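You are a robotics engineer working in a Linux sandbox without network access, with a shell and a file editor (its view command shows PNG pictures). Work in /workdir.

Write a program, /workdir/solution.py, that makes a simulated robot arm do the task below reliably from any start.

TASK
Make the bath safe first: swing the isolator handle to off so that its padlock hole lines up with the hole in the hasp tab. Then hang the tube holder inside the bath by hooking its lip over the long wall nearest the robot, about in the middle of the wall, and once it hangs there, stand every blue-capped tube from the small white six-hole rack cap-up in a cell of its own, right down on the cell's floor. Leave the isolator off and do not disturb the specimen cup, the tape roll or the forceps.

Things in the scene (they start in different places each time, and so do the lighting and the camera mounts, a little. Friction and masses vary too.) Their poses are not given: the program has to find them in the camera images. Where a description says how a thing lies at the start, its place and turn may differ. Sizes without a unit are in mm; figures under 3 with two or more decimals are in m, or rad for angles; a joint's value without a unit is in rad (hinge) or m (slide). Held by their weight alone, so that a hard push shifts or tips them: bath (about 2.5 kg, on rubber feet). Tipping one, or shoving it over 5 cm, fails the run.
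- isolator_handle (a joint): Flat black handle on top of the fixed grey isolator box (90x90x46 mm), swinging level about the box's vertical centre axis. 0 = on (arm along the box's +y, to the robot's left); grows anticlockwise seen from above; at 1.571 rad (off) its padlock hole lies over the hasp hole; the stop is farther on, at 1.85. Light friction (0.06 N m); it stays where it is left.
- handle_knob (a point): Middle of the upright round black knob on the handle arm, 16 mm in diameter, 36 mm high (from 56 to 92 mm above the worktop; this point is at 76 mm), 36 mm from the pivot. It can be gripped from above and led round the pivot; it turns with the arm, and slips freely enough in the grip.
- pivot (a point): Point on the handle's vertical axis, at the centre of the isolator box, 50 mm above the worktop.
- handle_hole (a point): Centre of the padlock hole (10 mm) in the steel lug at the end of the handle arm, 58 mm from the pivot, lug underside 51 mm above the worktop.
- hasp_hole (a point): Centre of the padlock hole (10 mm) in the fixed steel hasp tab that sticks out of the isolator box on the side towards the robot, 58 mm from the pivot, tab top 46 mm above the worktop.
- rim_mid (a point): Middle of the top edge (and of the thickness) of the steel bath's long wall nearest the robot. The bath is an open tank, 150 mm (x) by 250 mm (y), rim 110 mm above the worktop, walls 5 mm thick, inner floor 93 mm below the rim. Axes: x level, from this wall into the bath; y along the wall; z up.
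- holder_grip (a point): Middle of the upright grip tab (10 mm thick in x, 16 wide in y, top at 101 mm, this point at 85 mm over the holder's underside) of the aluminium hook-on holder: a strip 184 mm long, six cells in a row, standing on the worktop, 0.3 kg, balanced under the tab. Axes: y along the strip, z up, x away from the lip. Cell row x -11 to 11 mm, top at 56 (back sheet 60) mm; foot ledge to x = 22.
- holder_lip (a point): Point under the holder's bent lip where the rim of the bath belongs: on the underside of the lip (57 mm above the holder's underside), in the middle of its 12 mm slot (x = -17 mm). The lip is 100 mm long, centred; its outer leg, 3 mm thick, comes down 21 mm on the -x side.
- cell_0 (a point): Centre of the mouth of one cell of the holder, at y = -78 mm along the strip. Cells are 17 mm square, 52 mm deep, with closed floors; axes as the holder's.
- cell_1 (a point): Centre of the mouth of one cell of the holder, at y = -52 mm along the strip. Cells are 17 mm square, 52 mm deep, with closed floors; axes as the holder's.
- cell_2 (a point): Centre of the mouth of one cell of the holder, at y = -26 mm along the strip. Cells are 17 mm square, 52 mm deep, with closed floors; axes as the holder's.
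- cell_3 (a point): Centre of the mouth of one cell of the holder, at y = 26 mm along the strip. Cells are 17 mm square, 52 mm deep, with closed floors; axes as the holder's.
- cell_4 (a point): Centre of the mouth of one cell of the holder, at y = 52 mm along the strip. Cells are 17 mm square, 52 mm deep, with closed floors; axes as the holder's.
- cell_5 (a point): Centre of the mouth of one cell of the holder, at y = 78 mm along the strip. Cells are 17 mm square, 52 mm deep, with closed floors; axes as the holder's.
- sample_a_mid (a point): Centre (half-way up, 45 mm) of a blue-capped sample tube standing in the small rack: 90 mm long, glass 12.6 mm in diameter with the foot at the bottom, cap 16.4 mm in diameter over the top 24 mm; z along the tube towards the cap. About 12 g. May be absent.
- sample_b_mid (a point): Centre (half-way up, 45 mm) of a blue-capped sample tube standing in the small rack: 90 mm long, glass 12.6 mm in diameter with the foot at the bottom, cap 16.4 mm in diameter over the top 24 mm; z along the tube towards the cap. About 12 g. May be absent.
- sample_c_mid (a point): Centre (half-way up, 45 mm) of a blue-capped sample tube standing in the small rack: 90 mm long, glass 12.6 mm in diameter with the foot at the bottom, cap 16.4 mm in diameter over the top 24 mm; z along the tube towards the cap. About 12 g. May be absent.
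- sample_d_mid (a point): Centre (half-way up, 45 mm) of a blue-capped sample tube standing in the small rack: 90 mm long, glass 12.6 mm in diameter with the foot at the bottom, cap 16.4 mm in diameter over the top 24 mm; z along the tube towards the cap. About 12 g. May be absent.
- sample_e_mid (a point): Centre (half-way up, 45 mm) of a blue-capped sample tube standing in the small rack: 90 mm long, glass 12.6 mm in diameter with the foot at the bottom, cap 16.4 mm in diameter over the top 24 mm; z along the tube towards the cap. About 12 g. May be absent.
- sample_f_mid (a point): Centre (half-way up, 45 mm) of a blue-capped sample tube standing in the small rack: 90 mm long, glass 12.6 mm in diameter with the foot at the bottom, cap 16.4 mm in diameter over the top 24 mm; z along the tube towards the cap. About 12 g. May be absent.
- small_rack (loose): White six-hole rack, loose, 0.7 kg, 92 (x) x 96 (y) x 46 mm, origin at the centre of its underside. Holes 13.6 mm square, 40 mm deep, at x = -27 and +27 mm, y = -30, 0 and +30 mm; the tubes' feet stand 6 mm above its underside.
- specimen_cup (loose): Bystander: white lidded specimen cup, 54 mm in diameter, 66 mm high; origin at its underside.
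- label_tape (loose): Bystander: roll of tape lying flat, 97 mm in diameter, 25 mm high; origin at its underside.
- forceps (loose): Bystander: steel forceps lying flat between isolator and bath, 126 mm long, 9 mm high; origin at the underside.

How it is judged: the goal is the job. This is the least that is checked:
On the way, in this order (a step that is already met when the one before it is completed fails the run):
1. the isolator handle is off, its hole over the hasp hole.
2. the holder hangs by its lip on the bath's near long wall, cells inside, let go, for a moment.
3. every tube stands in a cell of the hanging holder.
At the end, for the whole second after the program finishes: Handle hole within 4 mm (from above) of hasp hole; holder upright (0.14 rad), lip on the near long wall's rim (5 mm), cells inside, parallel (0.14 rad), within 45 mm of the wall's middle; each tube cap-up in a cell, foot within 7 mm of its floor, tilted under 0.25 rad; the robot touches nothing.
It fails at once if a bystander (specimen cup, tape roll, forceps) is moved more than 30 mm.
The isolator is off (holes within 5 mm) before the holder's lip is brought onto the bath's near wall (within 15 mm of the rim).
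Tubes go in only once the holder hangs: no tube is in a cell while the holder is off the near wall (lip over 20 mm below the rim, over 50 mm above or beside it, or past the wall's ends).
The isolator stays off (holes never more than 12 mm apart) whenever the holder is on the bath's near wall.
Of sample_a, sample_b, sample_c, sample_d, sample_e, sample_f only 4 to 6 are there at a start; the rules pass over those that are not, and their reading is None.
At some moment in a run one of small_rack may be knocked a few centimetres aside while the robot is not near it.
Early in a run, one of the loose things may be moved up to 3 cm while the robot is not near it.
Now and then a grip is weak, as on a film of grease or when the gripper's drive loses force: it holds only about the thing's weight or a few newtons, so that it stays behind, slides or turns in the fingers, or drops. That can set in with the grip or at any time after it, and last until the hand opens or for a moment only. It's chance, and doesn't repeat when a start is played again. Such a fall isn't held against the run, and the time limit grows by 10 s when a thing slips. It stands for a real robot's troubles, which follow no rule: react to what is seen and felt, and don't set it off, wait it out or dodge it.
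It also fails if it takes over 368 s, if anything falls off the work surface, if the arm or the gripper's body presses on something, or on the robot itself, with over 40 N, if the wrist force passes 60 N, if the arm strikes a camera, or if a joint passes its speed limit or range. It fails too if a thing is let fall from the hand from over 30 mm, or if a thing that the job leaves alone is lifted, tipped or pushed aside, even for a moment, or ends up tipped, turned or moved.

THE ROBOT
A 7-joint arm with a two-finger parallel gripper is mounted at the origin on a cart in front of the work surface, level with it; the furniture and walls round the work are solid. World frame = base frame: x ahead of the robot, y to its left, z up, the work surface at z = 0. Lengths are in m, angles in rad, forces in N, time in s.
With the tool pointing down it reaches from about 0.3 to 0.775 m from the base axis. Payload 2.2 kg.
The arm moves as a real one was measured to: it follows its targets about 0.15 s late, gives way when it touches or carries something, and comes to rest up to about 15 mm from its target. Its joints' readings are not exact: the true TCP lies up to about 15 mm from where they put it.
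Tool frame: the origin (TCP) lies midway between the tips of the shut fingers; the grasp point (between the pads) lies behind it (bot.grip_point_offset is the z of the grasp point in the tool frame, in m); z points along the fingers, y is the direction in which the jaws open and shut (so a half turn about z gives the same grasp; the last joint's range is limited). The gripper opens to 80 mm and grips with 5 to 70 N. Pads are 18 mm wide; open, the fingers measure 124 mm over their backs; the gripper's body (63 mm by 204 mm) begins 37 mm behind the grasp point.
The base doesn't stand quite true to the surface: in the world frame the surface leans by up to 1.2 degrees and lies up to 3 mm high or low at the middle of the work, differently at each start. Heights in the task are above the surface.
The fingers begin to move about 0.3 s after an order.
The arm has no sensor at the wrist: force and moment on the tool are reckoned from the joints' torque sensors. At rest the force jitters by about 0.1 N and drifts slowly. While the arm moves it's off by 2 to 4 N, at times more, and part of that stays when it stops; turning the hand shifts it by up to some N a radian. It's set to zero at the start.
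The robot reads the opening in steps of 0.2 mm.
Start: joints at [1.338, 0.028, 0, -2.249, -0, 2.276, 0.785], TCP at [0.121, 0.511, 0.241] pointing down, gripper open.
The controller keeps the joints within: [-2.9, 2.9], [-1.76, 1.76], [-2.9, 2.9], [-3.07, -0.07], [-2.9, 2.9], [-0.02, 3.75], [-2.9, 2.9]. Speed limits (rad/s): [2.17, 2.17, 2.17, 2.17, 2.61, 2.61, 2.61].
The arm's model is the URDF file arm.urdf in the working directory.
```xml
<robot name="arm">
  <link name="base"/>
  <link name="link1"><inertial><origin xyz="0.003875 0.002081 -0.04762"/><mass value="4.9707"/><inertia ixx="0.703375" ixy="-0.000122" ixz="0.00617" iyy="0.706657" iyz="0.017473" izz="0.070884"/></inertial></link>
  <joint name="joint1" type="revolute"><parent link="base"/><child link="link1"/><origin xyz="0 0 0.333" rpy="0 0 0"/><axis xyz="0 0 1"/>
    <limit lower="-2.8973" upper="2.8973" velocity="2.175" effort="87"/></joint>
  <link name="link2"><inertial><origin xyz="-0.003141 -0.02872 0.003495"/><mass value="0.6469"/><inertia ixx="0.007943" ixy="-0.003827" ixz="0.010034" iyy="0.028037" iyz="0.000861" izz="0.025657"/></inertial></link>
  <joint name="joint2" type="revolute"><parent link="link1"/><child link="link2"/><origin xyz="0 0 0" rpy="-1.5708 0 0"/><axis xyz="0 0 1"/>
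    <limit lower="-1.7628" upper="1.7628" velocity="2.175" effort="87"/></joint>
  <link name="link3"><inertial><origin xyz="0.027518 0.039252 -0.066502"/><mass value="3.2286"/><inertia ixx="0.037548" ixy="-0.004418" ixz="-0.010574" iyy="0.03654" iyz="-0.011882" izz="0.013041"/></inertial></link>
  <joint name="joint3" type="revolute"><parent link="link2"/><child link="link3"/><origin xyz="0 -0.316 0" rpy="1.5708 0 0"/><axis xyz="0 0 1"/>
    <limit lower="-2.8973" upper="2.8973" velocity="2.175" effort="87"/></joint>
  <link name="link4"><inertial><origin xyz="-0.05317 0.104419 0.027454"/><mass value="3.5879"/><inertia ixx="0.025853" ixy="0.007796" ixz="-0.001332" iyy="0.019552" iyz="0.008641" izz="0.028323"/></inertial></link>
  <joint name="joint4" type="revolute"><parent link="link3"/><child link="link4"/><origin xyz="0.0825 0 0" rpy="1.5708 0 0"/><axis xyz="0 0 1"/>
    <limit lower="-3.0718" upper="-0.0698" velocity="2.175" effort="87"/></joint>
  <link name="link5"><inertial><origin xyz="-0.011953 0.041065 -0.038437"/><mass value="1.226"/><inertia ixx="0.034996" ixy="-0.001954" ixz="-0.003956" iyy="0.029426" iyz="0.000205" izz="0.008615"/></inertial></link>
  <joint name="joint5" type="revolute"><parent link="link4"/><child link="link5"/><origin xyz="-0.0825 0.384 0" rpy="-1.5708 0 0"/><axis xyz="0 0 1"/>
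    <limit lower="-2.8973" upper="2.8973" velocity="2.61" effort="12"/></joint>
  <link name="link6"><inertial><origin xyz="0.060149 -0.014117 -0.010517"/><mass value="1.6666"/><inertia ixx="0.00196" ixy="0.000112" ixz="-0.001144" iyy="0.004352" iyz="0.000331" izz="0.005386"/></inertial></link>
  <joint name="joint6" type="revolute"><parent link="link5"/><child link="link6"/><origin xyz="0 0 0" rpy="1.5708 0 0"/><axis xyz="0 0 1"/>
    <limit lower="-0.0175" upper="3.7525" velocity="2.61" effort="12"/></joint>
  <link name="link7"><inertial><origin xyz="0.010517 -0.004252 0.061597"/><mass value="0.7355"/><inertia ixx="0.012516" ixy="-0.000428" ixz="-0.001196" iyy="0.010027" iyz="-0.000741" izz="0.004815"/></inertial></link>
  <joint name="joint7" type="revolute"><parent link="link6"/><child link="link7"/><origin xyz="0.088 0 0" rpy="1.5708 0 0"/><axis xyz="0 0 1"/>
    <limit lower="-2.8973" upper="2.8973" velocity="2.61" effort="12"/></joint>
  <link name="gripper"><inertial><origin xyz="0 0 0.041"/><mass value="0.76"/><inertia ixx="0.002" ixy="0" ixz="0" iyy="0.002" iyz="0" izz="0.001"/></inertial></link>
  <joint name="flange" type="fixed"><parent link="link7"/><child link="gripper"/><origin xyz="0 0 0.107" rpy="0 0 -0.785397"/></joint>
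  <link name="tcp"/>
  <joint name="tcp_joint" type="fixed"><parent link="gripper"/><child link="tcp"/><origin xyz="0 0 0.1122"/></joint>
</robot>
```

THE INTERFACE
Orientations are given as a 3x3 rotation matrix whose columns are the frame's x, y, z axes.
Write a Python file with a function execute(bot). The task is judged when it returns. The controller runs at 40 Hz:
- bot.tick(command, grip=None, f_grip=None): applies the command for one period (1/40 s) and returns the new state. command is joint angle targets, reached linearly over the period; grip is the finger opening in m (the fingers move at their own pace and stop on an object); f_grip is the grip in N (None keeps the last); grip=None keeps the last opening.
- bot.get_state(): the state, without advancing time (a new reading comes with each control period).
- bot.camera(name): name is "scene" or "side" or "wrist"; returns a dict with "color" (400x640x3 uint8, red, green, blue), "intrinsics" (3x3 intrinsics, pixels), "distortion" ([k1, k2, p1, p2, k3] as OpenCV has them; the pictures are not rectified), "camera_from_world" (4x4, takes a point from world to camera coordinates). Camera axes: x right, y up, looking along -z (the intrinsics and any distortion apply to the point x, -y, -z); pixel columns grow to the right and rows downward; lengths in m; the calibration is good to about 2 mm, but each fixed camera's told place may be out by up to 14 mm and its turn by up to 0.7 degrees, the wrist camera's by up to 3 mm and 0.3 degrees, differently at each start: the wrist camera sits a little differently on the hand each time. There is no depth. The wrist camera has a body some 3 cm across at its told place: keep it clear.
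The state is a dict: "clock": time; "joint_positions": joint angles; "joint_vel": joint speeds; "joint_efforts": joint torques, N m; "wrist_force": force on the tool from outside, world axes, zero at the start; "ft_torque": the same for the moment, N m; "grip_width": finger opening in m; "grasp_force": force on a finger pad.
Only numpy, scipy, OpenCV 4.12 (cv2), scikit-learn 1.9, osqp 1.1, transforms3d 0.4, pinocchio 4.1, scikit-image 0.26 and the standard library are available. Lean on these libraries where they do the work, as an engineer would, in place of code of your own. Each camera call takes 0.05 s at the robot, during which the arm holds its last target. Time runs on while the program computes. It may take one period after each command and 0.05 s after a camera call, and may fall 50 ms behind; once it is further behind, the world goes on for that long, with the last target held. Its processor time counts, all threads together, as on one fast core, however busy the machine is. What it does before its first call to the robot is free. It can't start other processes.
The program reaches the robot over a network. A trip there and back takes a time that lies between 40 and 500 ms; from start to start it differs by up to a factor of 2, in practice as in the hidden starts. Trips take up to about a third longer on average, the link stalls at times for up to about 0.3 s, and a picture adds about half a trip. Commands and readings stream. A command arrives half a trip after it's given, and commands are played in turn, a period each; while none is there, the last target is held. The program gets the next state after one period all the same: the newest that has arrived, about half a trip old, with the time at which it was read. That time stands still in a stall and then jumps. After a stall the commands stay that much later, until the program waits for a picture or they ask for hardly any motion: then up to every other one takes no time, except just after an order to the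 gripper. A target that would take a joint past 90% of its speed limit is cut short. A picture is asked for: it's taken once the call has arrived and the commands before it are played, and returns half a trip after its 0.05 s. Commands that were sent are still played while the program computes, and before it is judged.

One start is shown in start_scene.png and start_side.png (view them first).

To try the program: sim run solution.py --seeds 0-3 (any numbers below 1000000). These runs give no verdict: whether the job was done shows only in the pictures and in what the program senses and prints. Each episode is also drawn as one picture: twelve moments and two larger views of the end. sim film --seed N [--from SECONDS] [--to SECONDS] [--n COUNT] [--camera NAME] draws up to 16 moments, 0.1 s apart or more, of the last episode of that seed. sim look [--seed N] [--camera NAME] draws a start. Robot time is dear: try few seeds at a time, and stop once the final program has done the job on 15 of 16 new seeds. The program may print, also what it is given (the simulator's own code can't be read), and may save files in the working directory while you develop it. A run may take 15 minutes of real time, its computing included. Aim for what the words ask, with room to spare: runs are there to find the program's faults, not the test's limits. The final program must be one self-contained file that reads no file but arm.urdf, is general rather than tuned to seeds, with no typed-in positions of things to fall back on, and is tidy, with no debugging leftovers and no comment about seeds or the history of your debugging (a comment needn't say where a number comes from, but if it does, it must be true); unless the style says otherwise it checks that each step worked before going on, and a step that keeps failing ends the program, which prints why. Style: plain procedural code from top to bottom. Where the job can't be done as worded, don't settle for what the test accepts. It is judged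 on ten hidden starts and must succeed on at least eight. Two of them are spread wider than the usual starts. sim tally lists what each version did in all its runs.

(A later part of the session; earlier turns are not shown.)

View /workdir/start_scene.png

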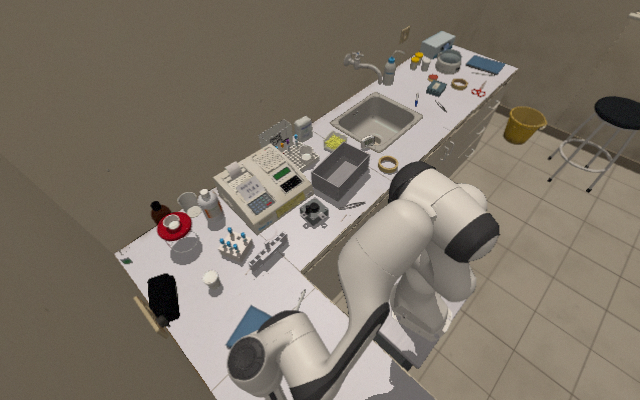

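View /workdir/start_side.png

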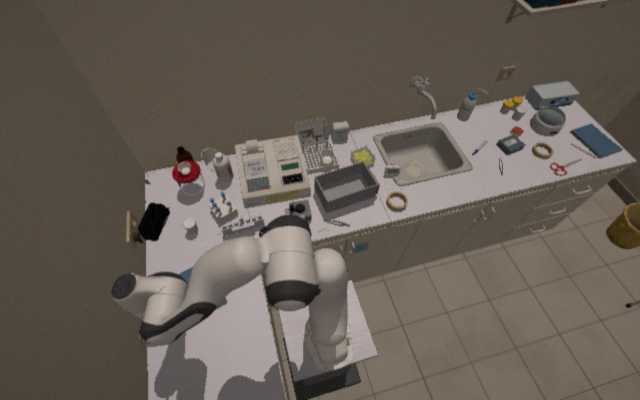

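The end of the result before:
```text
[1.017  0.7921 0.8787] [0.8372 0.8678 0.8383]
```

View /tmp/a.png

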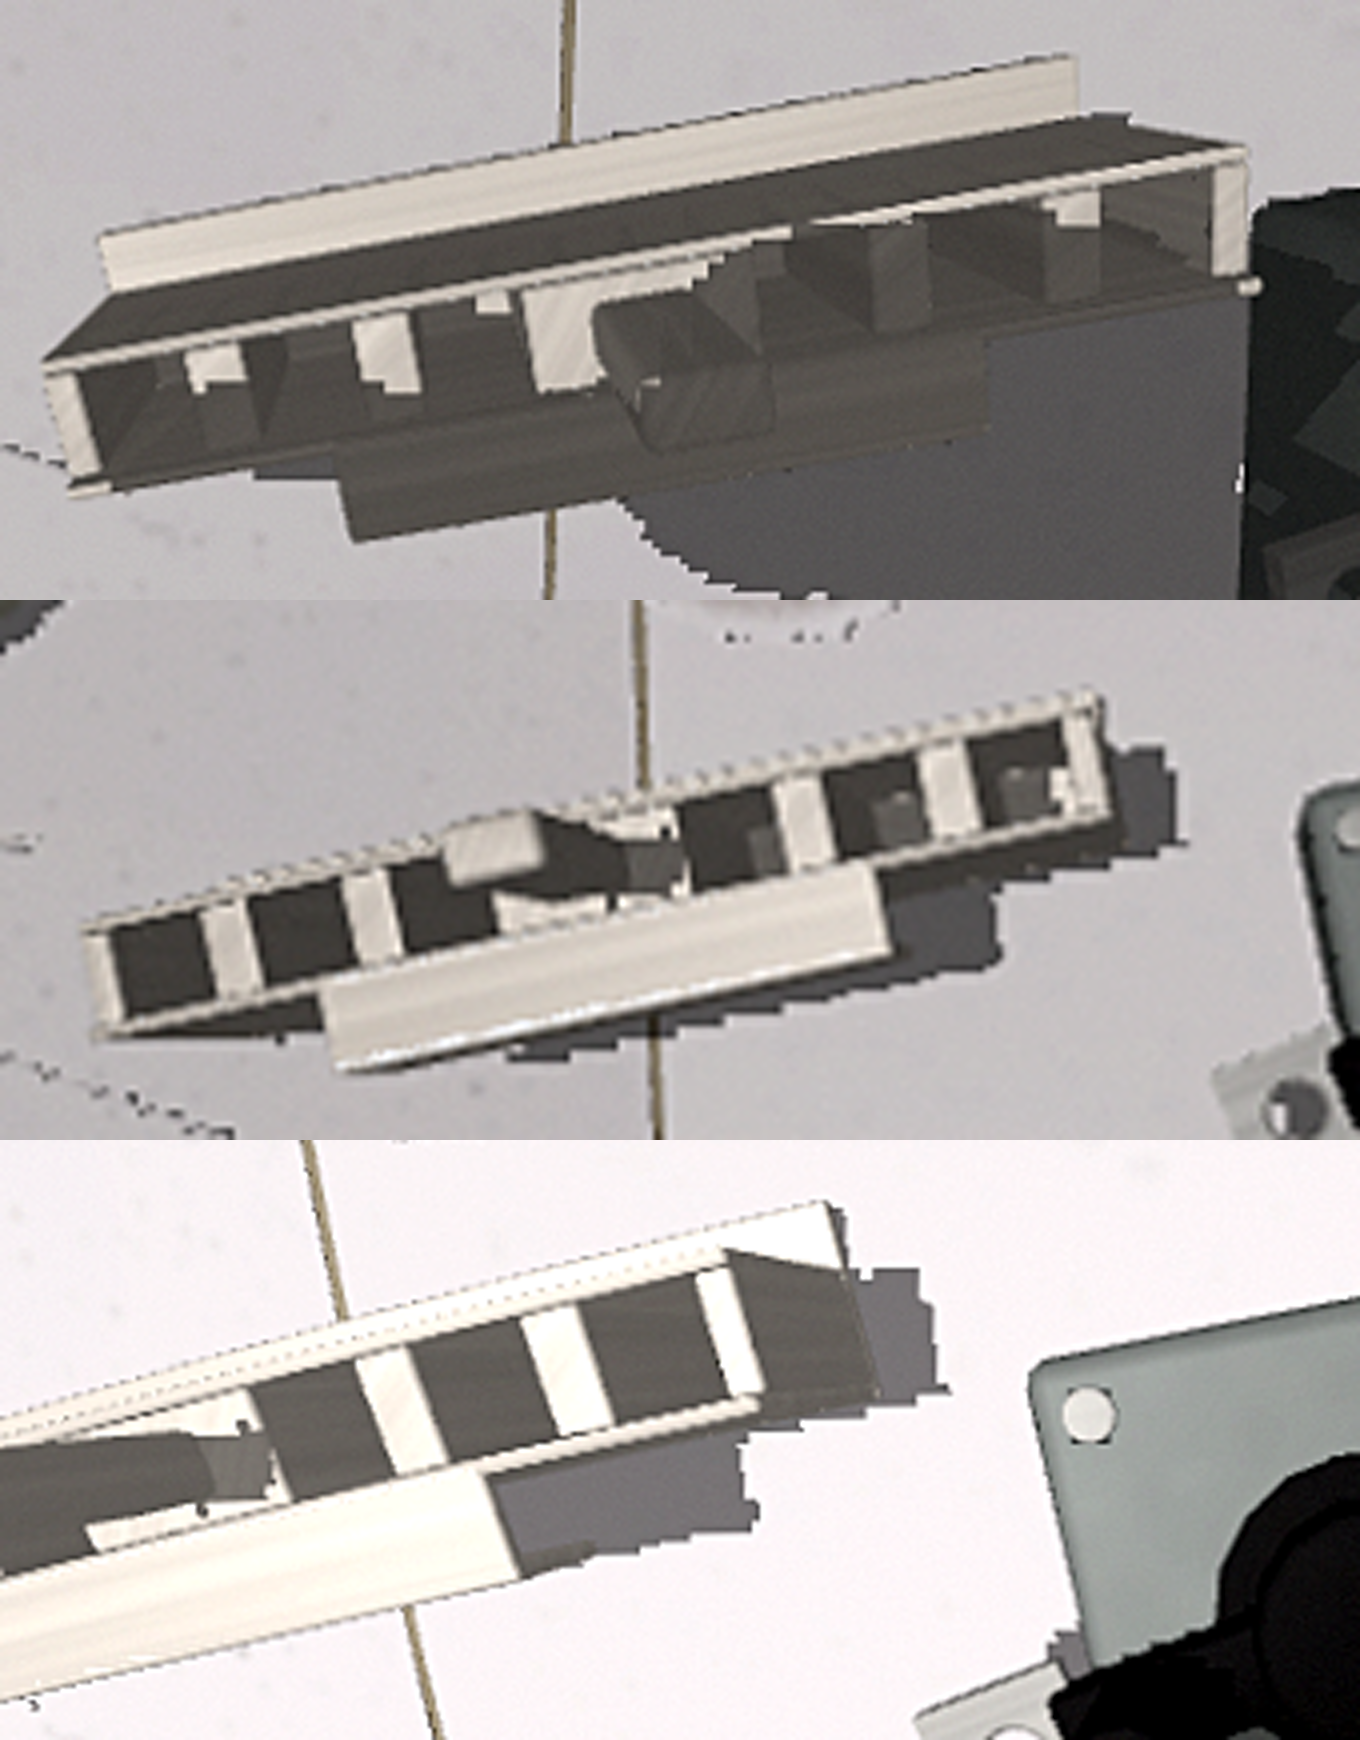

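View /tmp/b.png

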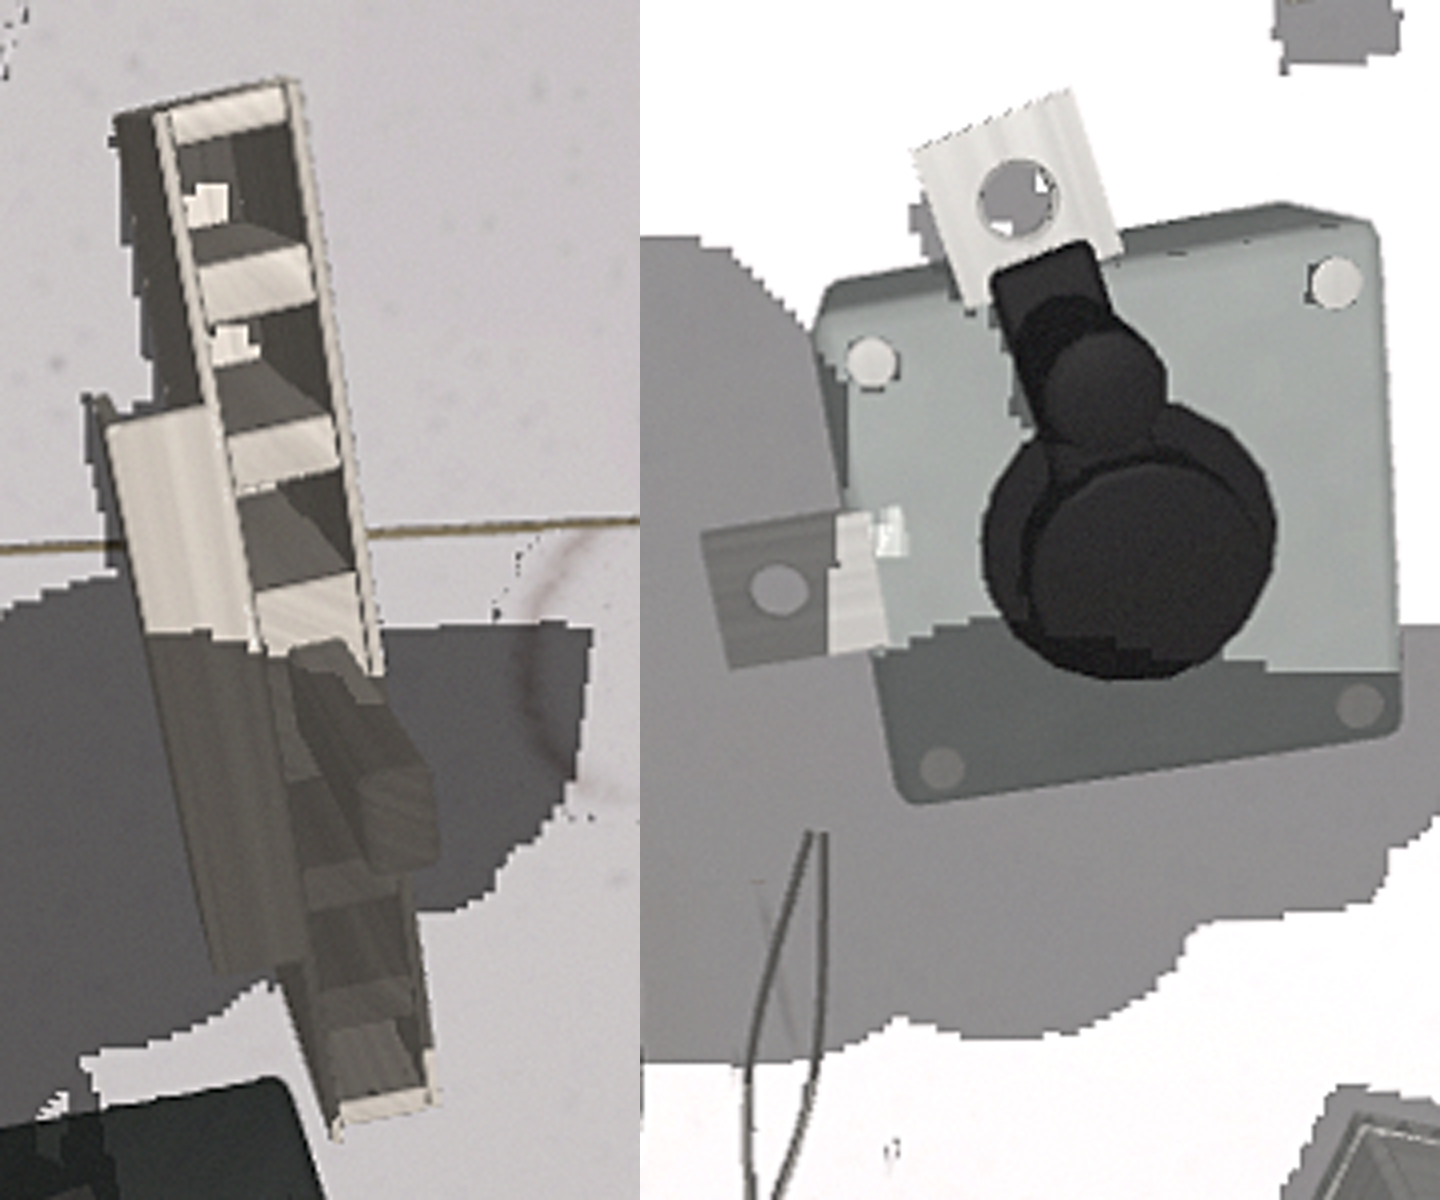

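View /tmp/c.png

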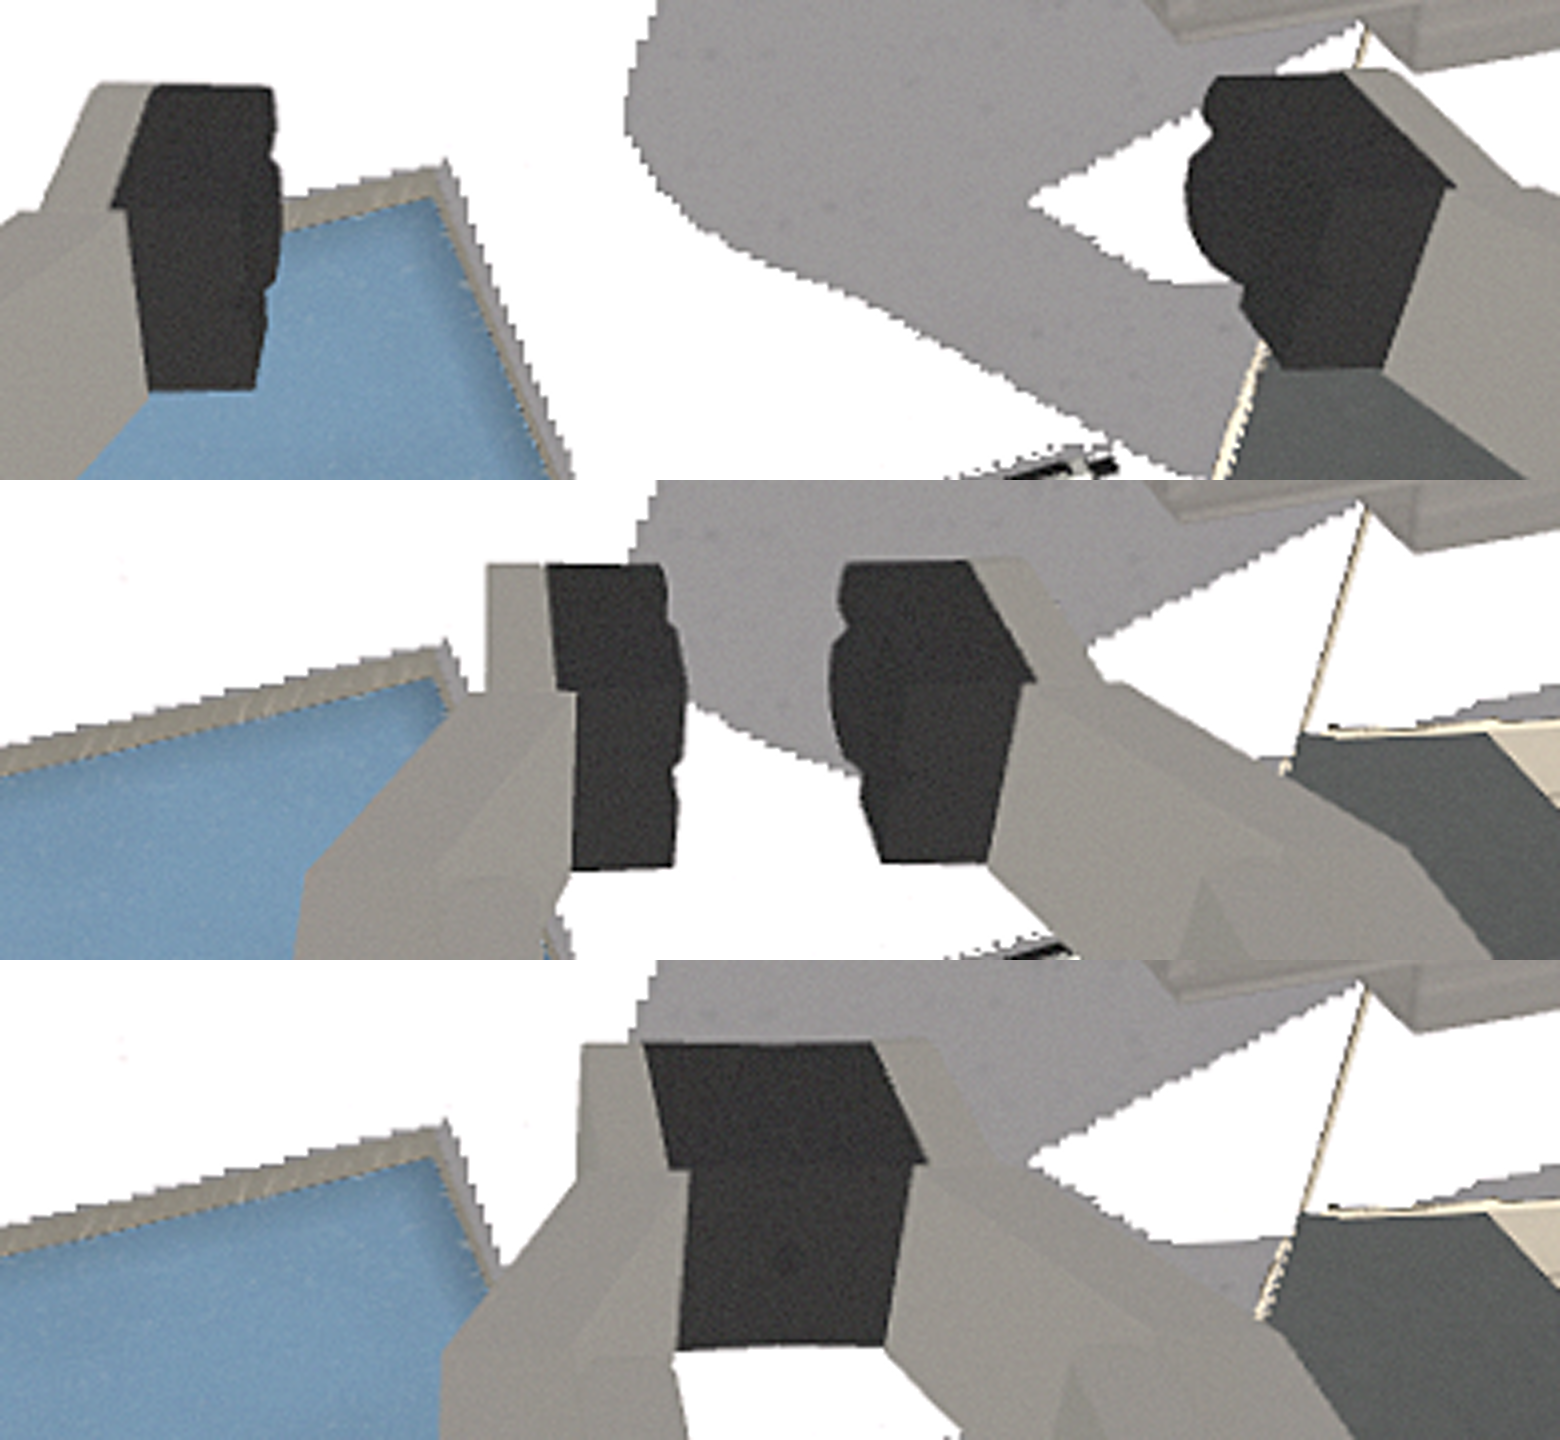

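```bash
cd /workdir; cat > dev/vis.py <<'E'
import cv2
import numpy as np
import pinocchio as pin
from scipy.spatial.transform import Rotation

MM = 1e-3

def frame(x=0.0, y=0.0, z=0.0, yaw=0.0):
    T = np.eye(4)
    T[:3, :3] = pin.exp3(np.array([0.0, 0.0, yaw]))
    T[:3, 3] = x, y, z
    return T

def apply(T, points):
    return np.asarray(points) @ T[:3, :3].T + T[:3, 3]

def yaw_of(T):
    return np.arctan2(T[1, 0], T[0, 0])

inv = np.linalg.inv

def prism(outline, z0, z1, shade=0.0, top=0.5, step=3.0):
    a = np.asarray(outline, float)
    b = np.roll(a, -1, axis=0)
    side = np.c_[b[:, 1] - a[:, 1], a[:, 0] - b[:, 0], np.zeros(len(a))]
    side /= np.linalg.norm(side, axis=1, keepdims=True)
    lines = [(np.r_[p, z], np.r_[q, z]) for p, q in zip(a, b) for z in (z0, z1)]
    lines += [(np.r_[p, z0], np.r_[p, z1]) for p in a]
    points, along = [], []
    for p, q in lines:
        length = np.linalg.norm(q - p)
        n = max(1, round(length / step))
        points += [p + (q - p) * (i + 0.5) / n for i in range(n)]
        along += [(q - p) / length] * n
    return {"normals": np.vstack([side, [0, 0, 1], [0, 0, -1]]),
            "offsets": np.r_[(side[:, :2] * a).sum(1), z1, -z0] * MM,
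            "shades": shade + np.r_[np.zeros(len(a)), top, 0.0],
            "points": np.array(points) * MM, "along": np.array(along)}

def box(x0, x1, y0, y1, z0, z1, **look):
    return prism([(x0, y0), (x1, y0), (x1, y1), (x0, y1)], z0, z1, **look)

def disc(x, y, radius, z0, z1, **look):
    turn = np.linspace(0, 2 * np.pi, 20, endpoint=False)
    return prism(np.c_[x + radius * np.cos(turn), y + radius * np.sin(turn)], z0, z1, **look)

def make_view(shot, camera):
    K = np.array(shot["intrinsics"], float)
    wide = K + [[0, 0, 16], [0, 0, 10], [0, 0, 0]]
    maps = cv2.initUndistortRectifyMap(K, np.array(shot["distortion"], float), None, wide, (672, 420), cv2.CV_32FC1)
    image = cv2.remap(shot["color"].astype(np.float32), *maps, cv2.INTER_CUBIC, borderMode=cv2.BORDER_REPLICATE).clip(0, 255)
    valid = (maps[0] > 3) & (maps[0] < 636) & (maps[1] > 3) & (maps[1] < 396)
    return {"image": image, "valid": valid.astype(np.float32), "K": wide, "camera": camera}

def project(view, points):
    p = apply(inv(view["camera"]), points) @ view["K"].T
    return p[..., :2] / np.maximum(p[..., 2:], 1e-3)

def sample(image, pixels):
    pixels = np.asarray(pixels, np.float32)
    flat = pixels.reshape(len(pixels), -1, 2)
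    return cv2.remap(image, flat, None, cv2.INTER_LINEAR).reshape(pixels.shape[:-1] + image.shape[2:])

def cast(things, eye, targets):
    """Shade and depth (1 = at the target) of the first face on each ray."""
    depth, shade = np.full(len(targets), np.inf), np.full(len(targets), 0.6)
    for solids, T in things:
        origin, rays = apply(inv(T), eye), (targets - eye) @ T[:3, :3]
        for s in solids:
            rate = rays @ s["normals"].T + 1e-12
            reach = (s["offsets"] - s["normals"] @ origin) / rate
            entries = np.where(rate < 0, reach, -np.inf)
            enter = entries.max(1)
            hit = (enter < np.where(rate > 0, reach, np.inf).min(1)) & (enter > 0) & (enter < depth)
            depth[hit], shade[hit] = enter[hit], s["shades"][entries[hit].argmax(1)]
    return shade, depth

def visible_edges(view, solids, T, others):
    local = np.vstack([s["points"] for s in solids])
    along = np.vstack([s["along"] for s in solids])
    keep = sample(view["valid"], project(view, apply(T, local))) > 0.99
    local, along = local[keep], along[keep]
    points, eye = apply(T, local), view["camera"][:3, 3]
    across = np.cross(along @ T[:3, :3].T, points - eye)
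    size = np.linalg.norm(across, axis=1)
    across /= size[:, None] + 1e-12
    shade, depth = cast([(solids, T), *others], eye, np.vstack([points + 4e-5 * across, points - 4e-5 * across]))
    shade, depth = shade.reshape(2, -1), depth.reshape(2, -1)
    contrast = shade[0] - shade[1]
    keep = (np.abs(contrast) > 0.01) & (depth.min(0) > 0.99) & (size > 0.25 * np.linalg.norm(points - eye, axis=1))
    return local[keep], along[keep], (across @ T[:3, :3])[keep], (np.sign(contrast) * (np.abs(contrast) > 0.3))[keep]

def edge_offsets(view, image, T, edges, reach):
    local, along, across, polarity = edges
    pixels = project(view, apply(T, local))
    tangent = project(view, apply(T, local + 1e-4 * along)) - pixels
    tangent /= np.linalg.norm(tangent, axis=1, keepdims=True)
    normal = tangent @ [[0, 1], [-1, 0]]
    normal *= np.sign(((project(view, apply(T, local + 1e-4 * across)) - pixels) * normal).sum(1))[:, None]
    steps = np.arange(-reach - 1.5, reach + 1.6, 0.5)
    grid = (pixels[:, None, None] + steps[:, None, None] * normal[:, None, None]
            + np.array([-1.5, 0, 1.5])[:, None] * tangent[:, None, None])
    strip = sample(image, grid).reshape(len(pixels), len(steps), 3, -1)
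    profile = strip.mean(2)
    slope = (profile[:, 3:] - profile[:, :-3])
    lengthwise = strip[:, :, 2] - strip[:, :, 0]
    skew = np.sqrt(((lengthwise[:, 1:-2] + lengthwise[:, 2:-1]) ** 2).mean(2)) / 2
    height = np.sqrt((slope ** 2).mean(2))
    height *= polarity[:, None] * slope.sum(2) >= 0
    before, here, after = height[:, :-2], height[:, 1:-1], height[:, 2:]
    where = steps[1:-4] + 0.75 + 0.25 * (before - after) / np.minimum(before - 2 * here + after, -1e-6)
    floor = 2.0 + 0.02 * profile.mean(2)[:, 2:-3]
    strength = here ** 2 / (here ** 2 + floor ** 2) * (here >= before) * (here > after) * (skew[:, 1:-1] < 0.7 * here)
    merit = strength * np.exp(-0.5 * (where / (0.6 * reach)) ** 2) * here ** 0.25
    best = np.arange(len(pixels)), merit.argmax(1)
    return pixels, normal, where[best] * (strength[best] > 0), strength[best]

def nudged(T, step):
    moved = np.eye(4)
    moved[:3, :3], moved[:3, 3] = pin.exp3(step[3:]), step[:3]
    return T @ moved

def fit(view, solids, guess, spread, others=(), channel="image", reaches=(8, 6, 4, 3, 2, 2, 1.5, 1.5), prior=None):
    T = guess
    prior = guess if prior is None else prior
    stiff = np.diag(1 / np.square(spread))
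    for i, reach in enumerate(reaches):
        if i % 3 == 0:
            edges = visible_edges(view, solids, T, others)
        if len(edges[0]) < 12:
            return T, 0.0
        pixels, normal, offset, strength = edge_offsets(view, view[channel], T, edges, reach)
        J = np.stack([((project(view, apply(nudged(T, d), edges[0])) - pixels) * normal).sum(1) / 1e-5 for d in 1e-5 * np.eye(6)], 1)
        away = inv(prior) @ T
        away = np.r_[away[:3, 3], pin.log3(away[:3, :3])]
        step = np.zeros(6)
        for _ in range(5):
            weight = strength / (1 + ((offset - J @ step) / (0.4 * reach)) ** 2) ** 2 / max(1.0, 0.5 * reach) ** 2
            step = np.linalg.solve((J.T * weight) @ J + stiff, (J.T * weight) @ offset - stiff @ away)
        T = nudged(T, step)
    view['dbg'] = (pixels, normal, offset, strength, J @ step, edges, inv((J.T * weight) @ J + stiff))
    return T, float(np.mean(strength * (np.abs(offset - J @ step) < 0.8)))

def search(view, solids, height, centre, radius, yaws, grounds, count=4):
    """Likely poses of a thing: its level edges near `height`, matched against the picture laid flat."""
    cell = 2 * MM
    edges = [visible_edges_from_above(solids, height)][0]
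    half = int(np.linalg.norm(edges[0], axis=1).max() / cell) + 3
    n = int(radius / cell) + half
    corner = np.asarray(centre[:2]) - n * cell
    logs = np.log(cv2.GaussianBlur(view["image"], (0, 0), 0.8) + 8)
    P = view["K"] @ inv(view["camera"])[:3]
    found = []
    for ground in grounds:
        H = P @ [[cell, 0, corner[0]], [0, cell, corner[1]], [0, 0, ground + height], [0, 0, 1]]
        flat, valid = (cv2.warpPerspective(im, H, (2 * n + 1, 2 * n + 1), flags=cv2.INTER_LINEAR | cv2.WARP_INVERSE_MAP) for im in (logs, view["valid"]))
        g = (cv2.Sobel(flat, -1, 1, 0) + 1j * cv2.Sobel(flat, -1, 0, 1)) / 8
        field = (g ** 2).mean(2) / ((np.abs(g) ** 2).mean(2) + 0.015 ** 2) * (cv2.erode(valid, np.ones((3, 3))) > 0.99)
        field = cv2.GaussianBlur(np.dstack([field.real, field.imag]).astype(np.float32), (0, 0), 0.8)
        for yaw in yaws:
            spots = (edges[0] @ [1, 1j]) * np.exp(1j * yaw) / cell
            turn = -((edges[1] @ [1, 1j]) * np.exp(1j * yaw)) ** 2
            template = np.zeros((2 * half + 1, 2 * half + 1, 2), np.float32)
            np.add.at(template, (np.rint(spots.imag).astype(int) + half, np.rint(spots.real).astype(int) + half), np.c_[turn.real, turn.imag])
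            _, score, _, at = cv2.minMaxLoc(cv2.matchTemplate(field, template, cv2.TM_CCORR))
            found.append((score / len(spots), frame(*(corner + (np.array(at) + half) * cell), ground, yaw)))
    picks = []
    for score, T in sorted(found, key=lambda f: -f[0]):
        if all(np.linalg.norm(T[:2, 3] - U[:2, 3]) > 8 * MM or abs(yaw_of(inv(U) @ T)) > 0.2 for _, U in picks):
            picks.append((score, T))
    return picks[:count]

def visible_edges_from_above(solids, height):
    points = np.vstack([s["points"] for s in solids])
    along = np.vstack([s["along"] for s in solids])
    keep = (np.abs(points[:, 2] - height) < 7 * MM) & (along[:, 2] == 0)
    points, along = points[keep], along[keep]
    across = np.cross(along, [0, 0, 4e-5])
    shade, depth = cast([(solids, np.eye(4))], np.array([0, 0, 100.0]), np.vstack([points + across, points - across]))
    depth, shade = depth.reshape(2, -1).clip(0, 2) * 100, shade.reshape(2, -1)
    keep = ((np.abs(depth[0] - depth[1]) > 5 * MM) | (np.abs(shade[0] - shade[1]) > 0.01)) & (depth.min(0) > 100 - MM)
    return points[keep, :2], along[keep, :2]

HOLDER = [box(-11, -8.5, -92, 92, 0, 60), box(8.5, 11, -92, 92, 0, 56), box(11, 22, -92, 92, 0, 4),
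          box(-26, -11, -50, 50, 57, 60), box(-26, -23, -50, 50, 39, 57), box(-5, 5, -8, 8, 56, 101),
          box(-8.5, 8.5, -17.5, 17.5, 0, 56)]
HOLDER += [box(-8.5, 8.5, *sorted((s * a, s * b)), 0, 56) for s in (-1, 1) for a, b in ((34.5, 43.5), (60.5, 69.5), (86.5, 91))]
BATH = [box(0, 5, -125, 125, 0, 110), box(145, 150, -125, 125, 0, 110), box(5, 145, -125, -120, 0, 110), box(5, 145, 120, 125, 0, 110), box(5, 145, -120, 120, 0, 17)]
BATH = [box(x0-75, x1-75, y0, y1, 5, z1, step=5) for x0,x1,y0,y1,z1 in [(0,5,-125,125,110),(145,150,-125,125,110),(5,145,-125,-120,110),(5,145,120,125,110),(5,145,-120,120,17)]]
ISO = [box(-45, 45, -45, 45, 0, 46, shade=-0.2), disc(0, 0, 24, 46, 50, shade=-2, top=0), disc(0, 0, 19, 50, 62, shade=-2, top=0),
       box(-70, -45, -12, 12, 43, 46, shade=0), disc(-58, 0, 5, 45.9, 46.1, shade=0.05)] + [disc(x, y, 4, 46, 47, shade=0.2) for x in (-36, 36) for y in (-36, 36)]
HANDLE = [box(-8, 8, 0, 50, 50, 56, shade=-2, top=0), disc(0, 36, 8, 56, 92, shade=-2, top=0), box(-12, 12, 46, 70, 51, 54), disc(0, 58, 5, 53.9, 54.1, shade=0.05)]
RACK = [box(a, b, -48, 48, 0, 46) for a, b in ((-46, -33.8), (-20.2, 20.2), (33.8, 46))]
RACK += [box(x - 6.8, x + 6.8, a, b, 0, 46) for x in (-27, 27) for a, b in ((-48, -36.8), (-23.2, -6.8), (6.8, 23.2), (36.8, 48))]

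def draw(view, f=3, pad=25, gain=1.5):
    pixels, normal, offset, strength, corr, edges, cov = view['dbg']
    lo = np.maximum(pixels.min(0).astype(int) - pad, 0); hi = pixels.max(0).astype(int) + pad
    im = cv2.resize((view['image'][lo[1]:hi[1], lo[0]:hi[0], ::-1] * gain).clip(0, 255).astype(np.uint8), None, fx=f, fy=f, interpolation=cv2.INTER_CUBIC)
    for p, n, o, s, c in zip(pixels, normal, offset, strength, corr):
        q = (p + n * c - lo + .5) * f - .5
        cv2.circle(im, tuple(np.rint(q * 8).astype(int)), 10, (0, 255, 0) if s > .4 and abs(o - c) < .8 else (0, 0, 255), -1, cv2.LINE_AA, 3)
    return im

def sheet(ims, fn, W=1800):
    rows=[];cur=[];w=0
    for im in ims:
        im=im[:,:W]
        if w+im.shape[1]>W and cur: rows.append(cur);cur=[];w=0
        cur.append(im);w+=im.shape[1]
    rows.append(cur);out=[]
    for r in rows:
        h=max(i.shape[0] for i in r);o=np.zeros((h,W,3),np.uint8);x=0
        for i in r:o[:i.shape[0],x:x+i.shape[1]]=i;x+=i.shape[1]
        out.append(o)
    cv2.imwrite(fn,np.vstack(out))
E
cat > /tmp/t.py <<'E'
import sys,time; sys.path.insert(0,'dev')
from kin import *
from vis import *
cv2.setNumThreads(1)
log,pics=pickle.load(open('data/p1.pkl','rb'))
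V=[make_view(p,inv(p['camera_from_world'])@np.diag([1,-1,-1,1.])) for p in pics if p['n']=='wrist']
def show(T): return np.r_[T[:3,3]*1e3,Rotation.from_matrix(T[:3,:3]).as_euler('xyz',degrees=True)].round(1)
sp=np.array([.03,.03,.015,.03,.03,.3])
ims=[]
for name,S,h,yr,vs in [('holder',HOLDER,.056,1.0,(0,1,6,7)),('bath',BATH,.11,.8,(1,2,3)),('iso',ISO,.046,.78,(0,1,2,4,5)),('rack',RACK,.046,1.57,(0,1,8,9))]:
    for i in vs:
        v=V[i];t=time.time()
        c=search(v,S,h,v['camera'][:2,3],.22,np.arange(-yr,yr,.05),[0]);t1=time.time()
        r=[fit(v,S,T,sp)+(s,v['dbg']) for s,T in c]
        b=max(r,key=lambda a:a[1]);v['dbg']=b[3]
        print(name,i,show(b[0]),[(round(a[2],2),round(a[1],2)) for a in r],round(t1-t,2),round(time.time()-t1,2))
        if (name,i) in [('holder',6),('holder',7),('bath',2),('iso',4),('iso',5),('rack',9)]: ims.append(draw(v))
sheet(ims,'/tmp/a.png')
E
python3 /tmp/t.py
```

View /tmp/a.png

```text
holder 0 [502.9 186.6  10.7  -0.4   0.   11.5] [(0.51, 0.69), (0.31, 0.23), (0.26, 0.19), (0.24, 0.13)] 0.4 0.31
holder 1 [494.3 184.6  11.9  -0.8  -0.6  11.5] [(0.56, 0.67), (0.34, 0.27), (0.31, 0.16), (0.28, 0.12)] 0.34 0.29
holder 6 [498.6 187.6  11.3   0.3  -0.6  11.8] [(0.38, 0.59), (0.25, 0.14), (0.22, 0.12), (0.22, 0.08)] 0.42 0.4
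holder 7 [501.  187.3  12.9   0.6   0.1  11.8] [(0.37, 0.57), (0.27, 0.17), (0.25, 0.21), (0.24, 0.09)] 0.42 0.26
bath 1 [315.8 -30.1   1.2  -0.3   1.1   1.8] [(0.31, 0.19), (0.29, 0.25), (0.29, 0.15), (0.23, 0.13)] 0.45 0.19
bath 2 [ 580.7 -279.9    7.    -0.1   -0.5  -12.5] [(0.63, 0.85), (0.39, 0.85), (0.32, 0.85), (0.31, 0.23)] 0.46 0.19
bath 3 [ 585.3 -284.5    5.2    0.1   -0.8  -12.2] [(0.34, 0.64), (0.23, 0.08), (0.21, 0.09), (0.18, 0.05)] 0.47 0.21
iso 0 [579.1 372.4   1.9   0.2  -0.8  40.7] [(0.2, 0.14), (0.18, 0.2), (0.17, 0.18), (0.17, 0.11)] 0.29 0.24
iso 1 [473.1   7.6   5.5   0.4  -0.7  11.2] [(0.54, 0.61), (0.24, 0.26), (0.24, 0.61), (0.22, 0.18)] 0.31 0.24
iso 2 [ 307.4 -284.7   -3.     1.2   -0.4    1.1] [(0.28, 0.38), (0.21, 0.15), (0.2, 0.16), (0.17, 0.15)] 0.29 0.22
iso 4 [473.6   6.1   6.7  -0.3   1.1  11.2] [(0.45, 0.49), (0.23, 0.49), (0.19, 0.13), (0.17, 0.11)] 0.31 0.25
iso 5 [470.7  10.6   7.7   2.2  -0.2  11.3] [(0.41, 0.53), (0.21, 0.17), (0.2, 0.11), (0.19, 0.16)] 0.3 0.23
rack 0 [584.5 373.9  16.6  -0.1  -1.   40.6] [(0.38, 0.69), (0.29, 0.38), (0.28, 0.14), (0.27, 0.16)] 0.57 0.22
rack 1 [475.6   3.7 -18.5   0.5  -0.3  11.1] [(0.35, 0.39), (0.32, 0.35), (0.28, 0.28), (0.28, 0.24)] 0.56 0.22
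rack 8 [588.2 370.4  16.3  -0.2  -0.7  40.6] [(0.29, 0.37), (0.26, 0.51), (0.25, 0.21), (0.25, 0.18)] 0.59 0.22
rack 9 [584.9 372.   16.1   0.6  -0.7  40.7] [(0.22, 0.38), (0.17, 0.14), (0.17, 0.23), (0.17, 0.13)] 0.55 0.22
```

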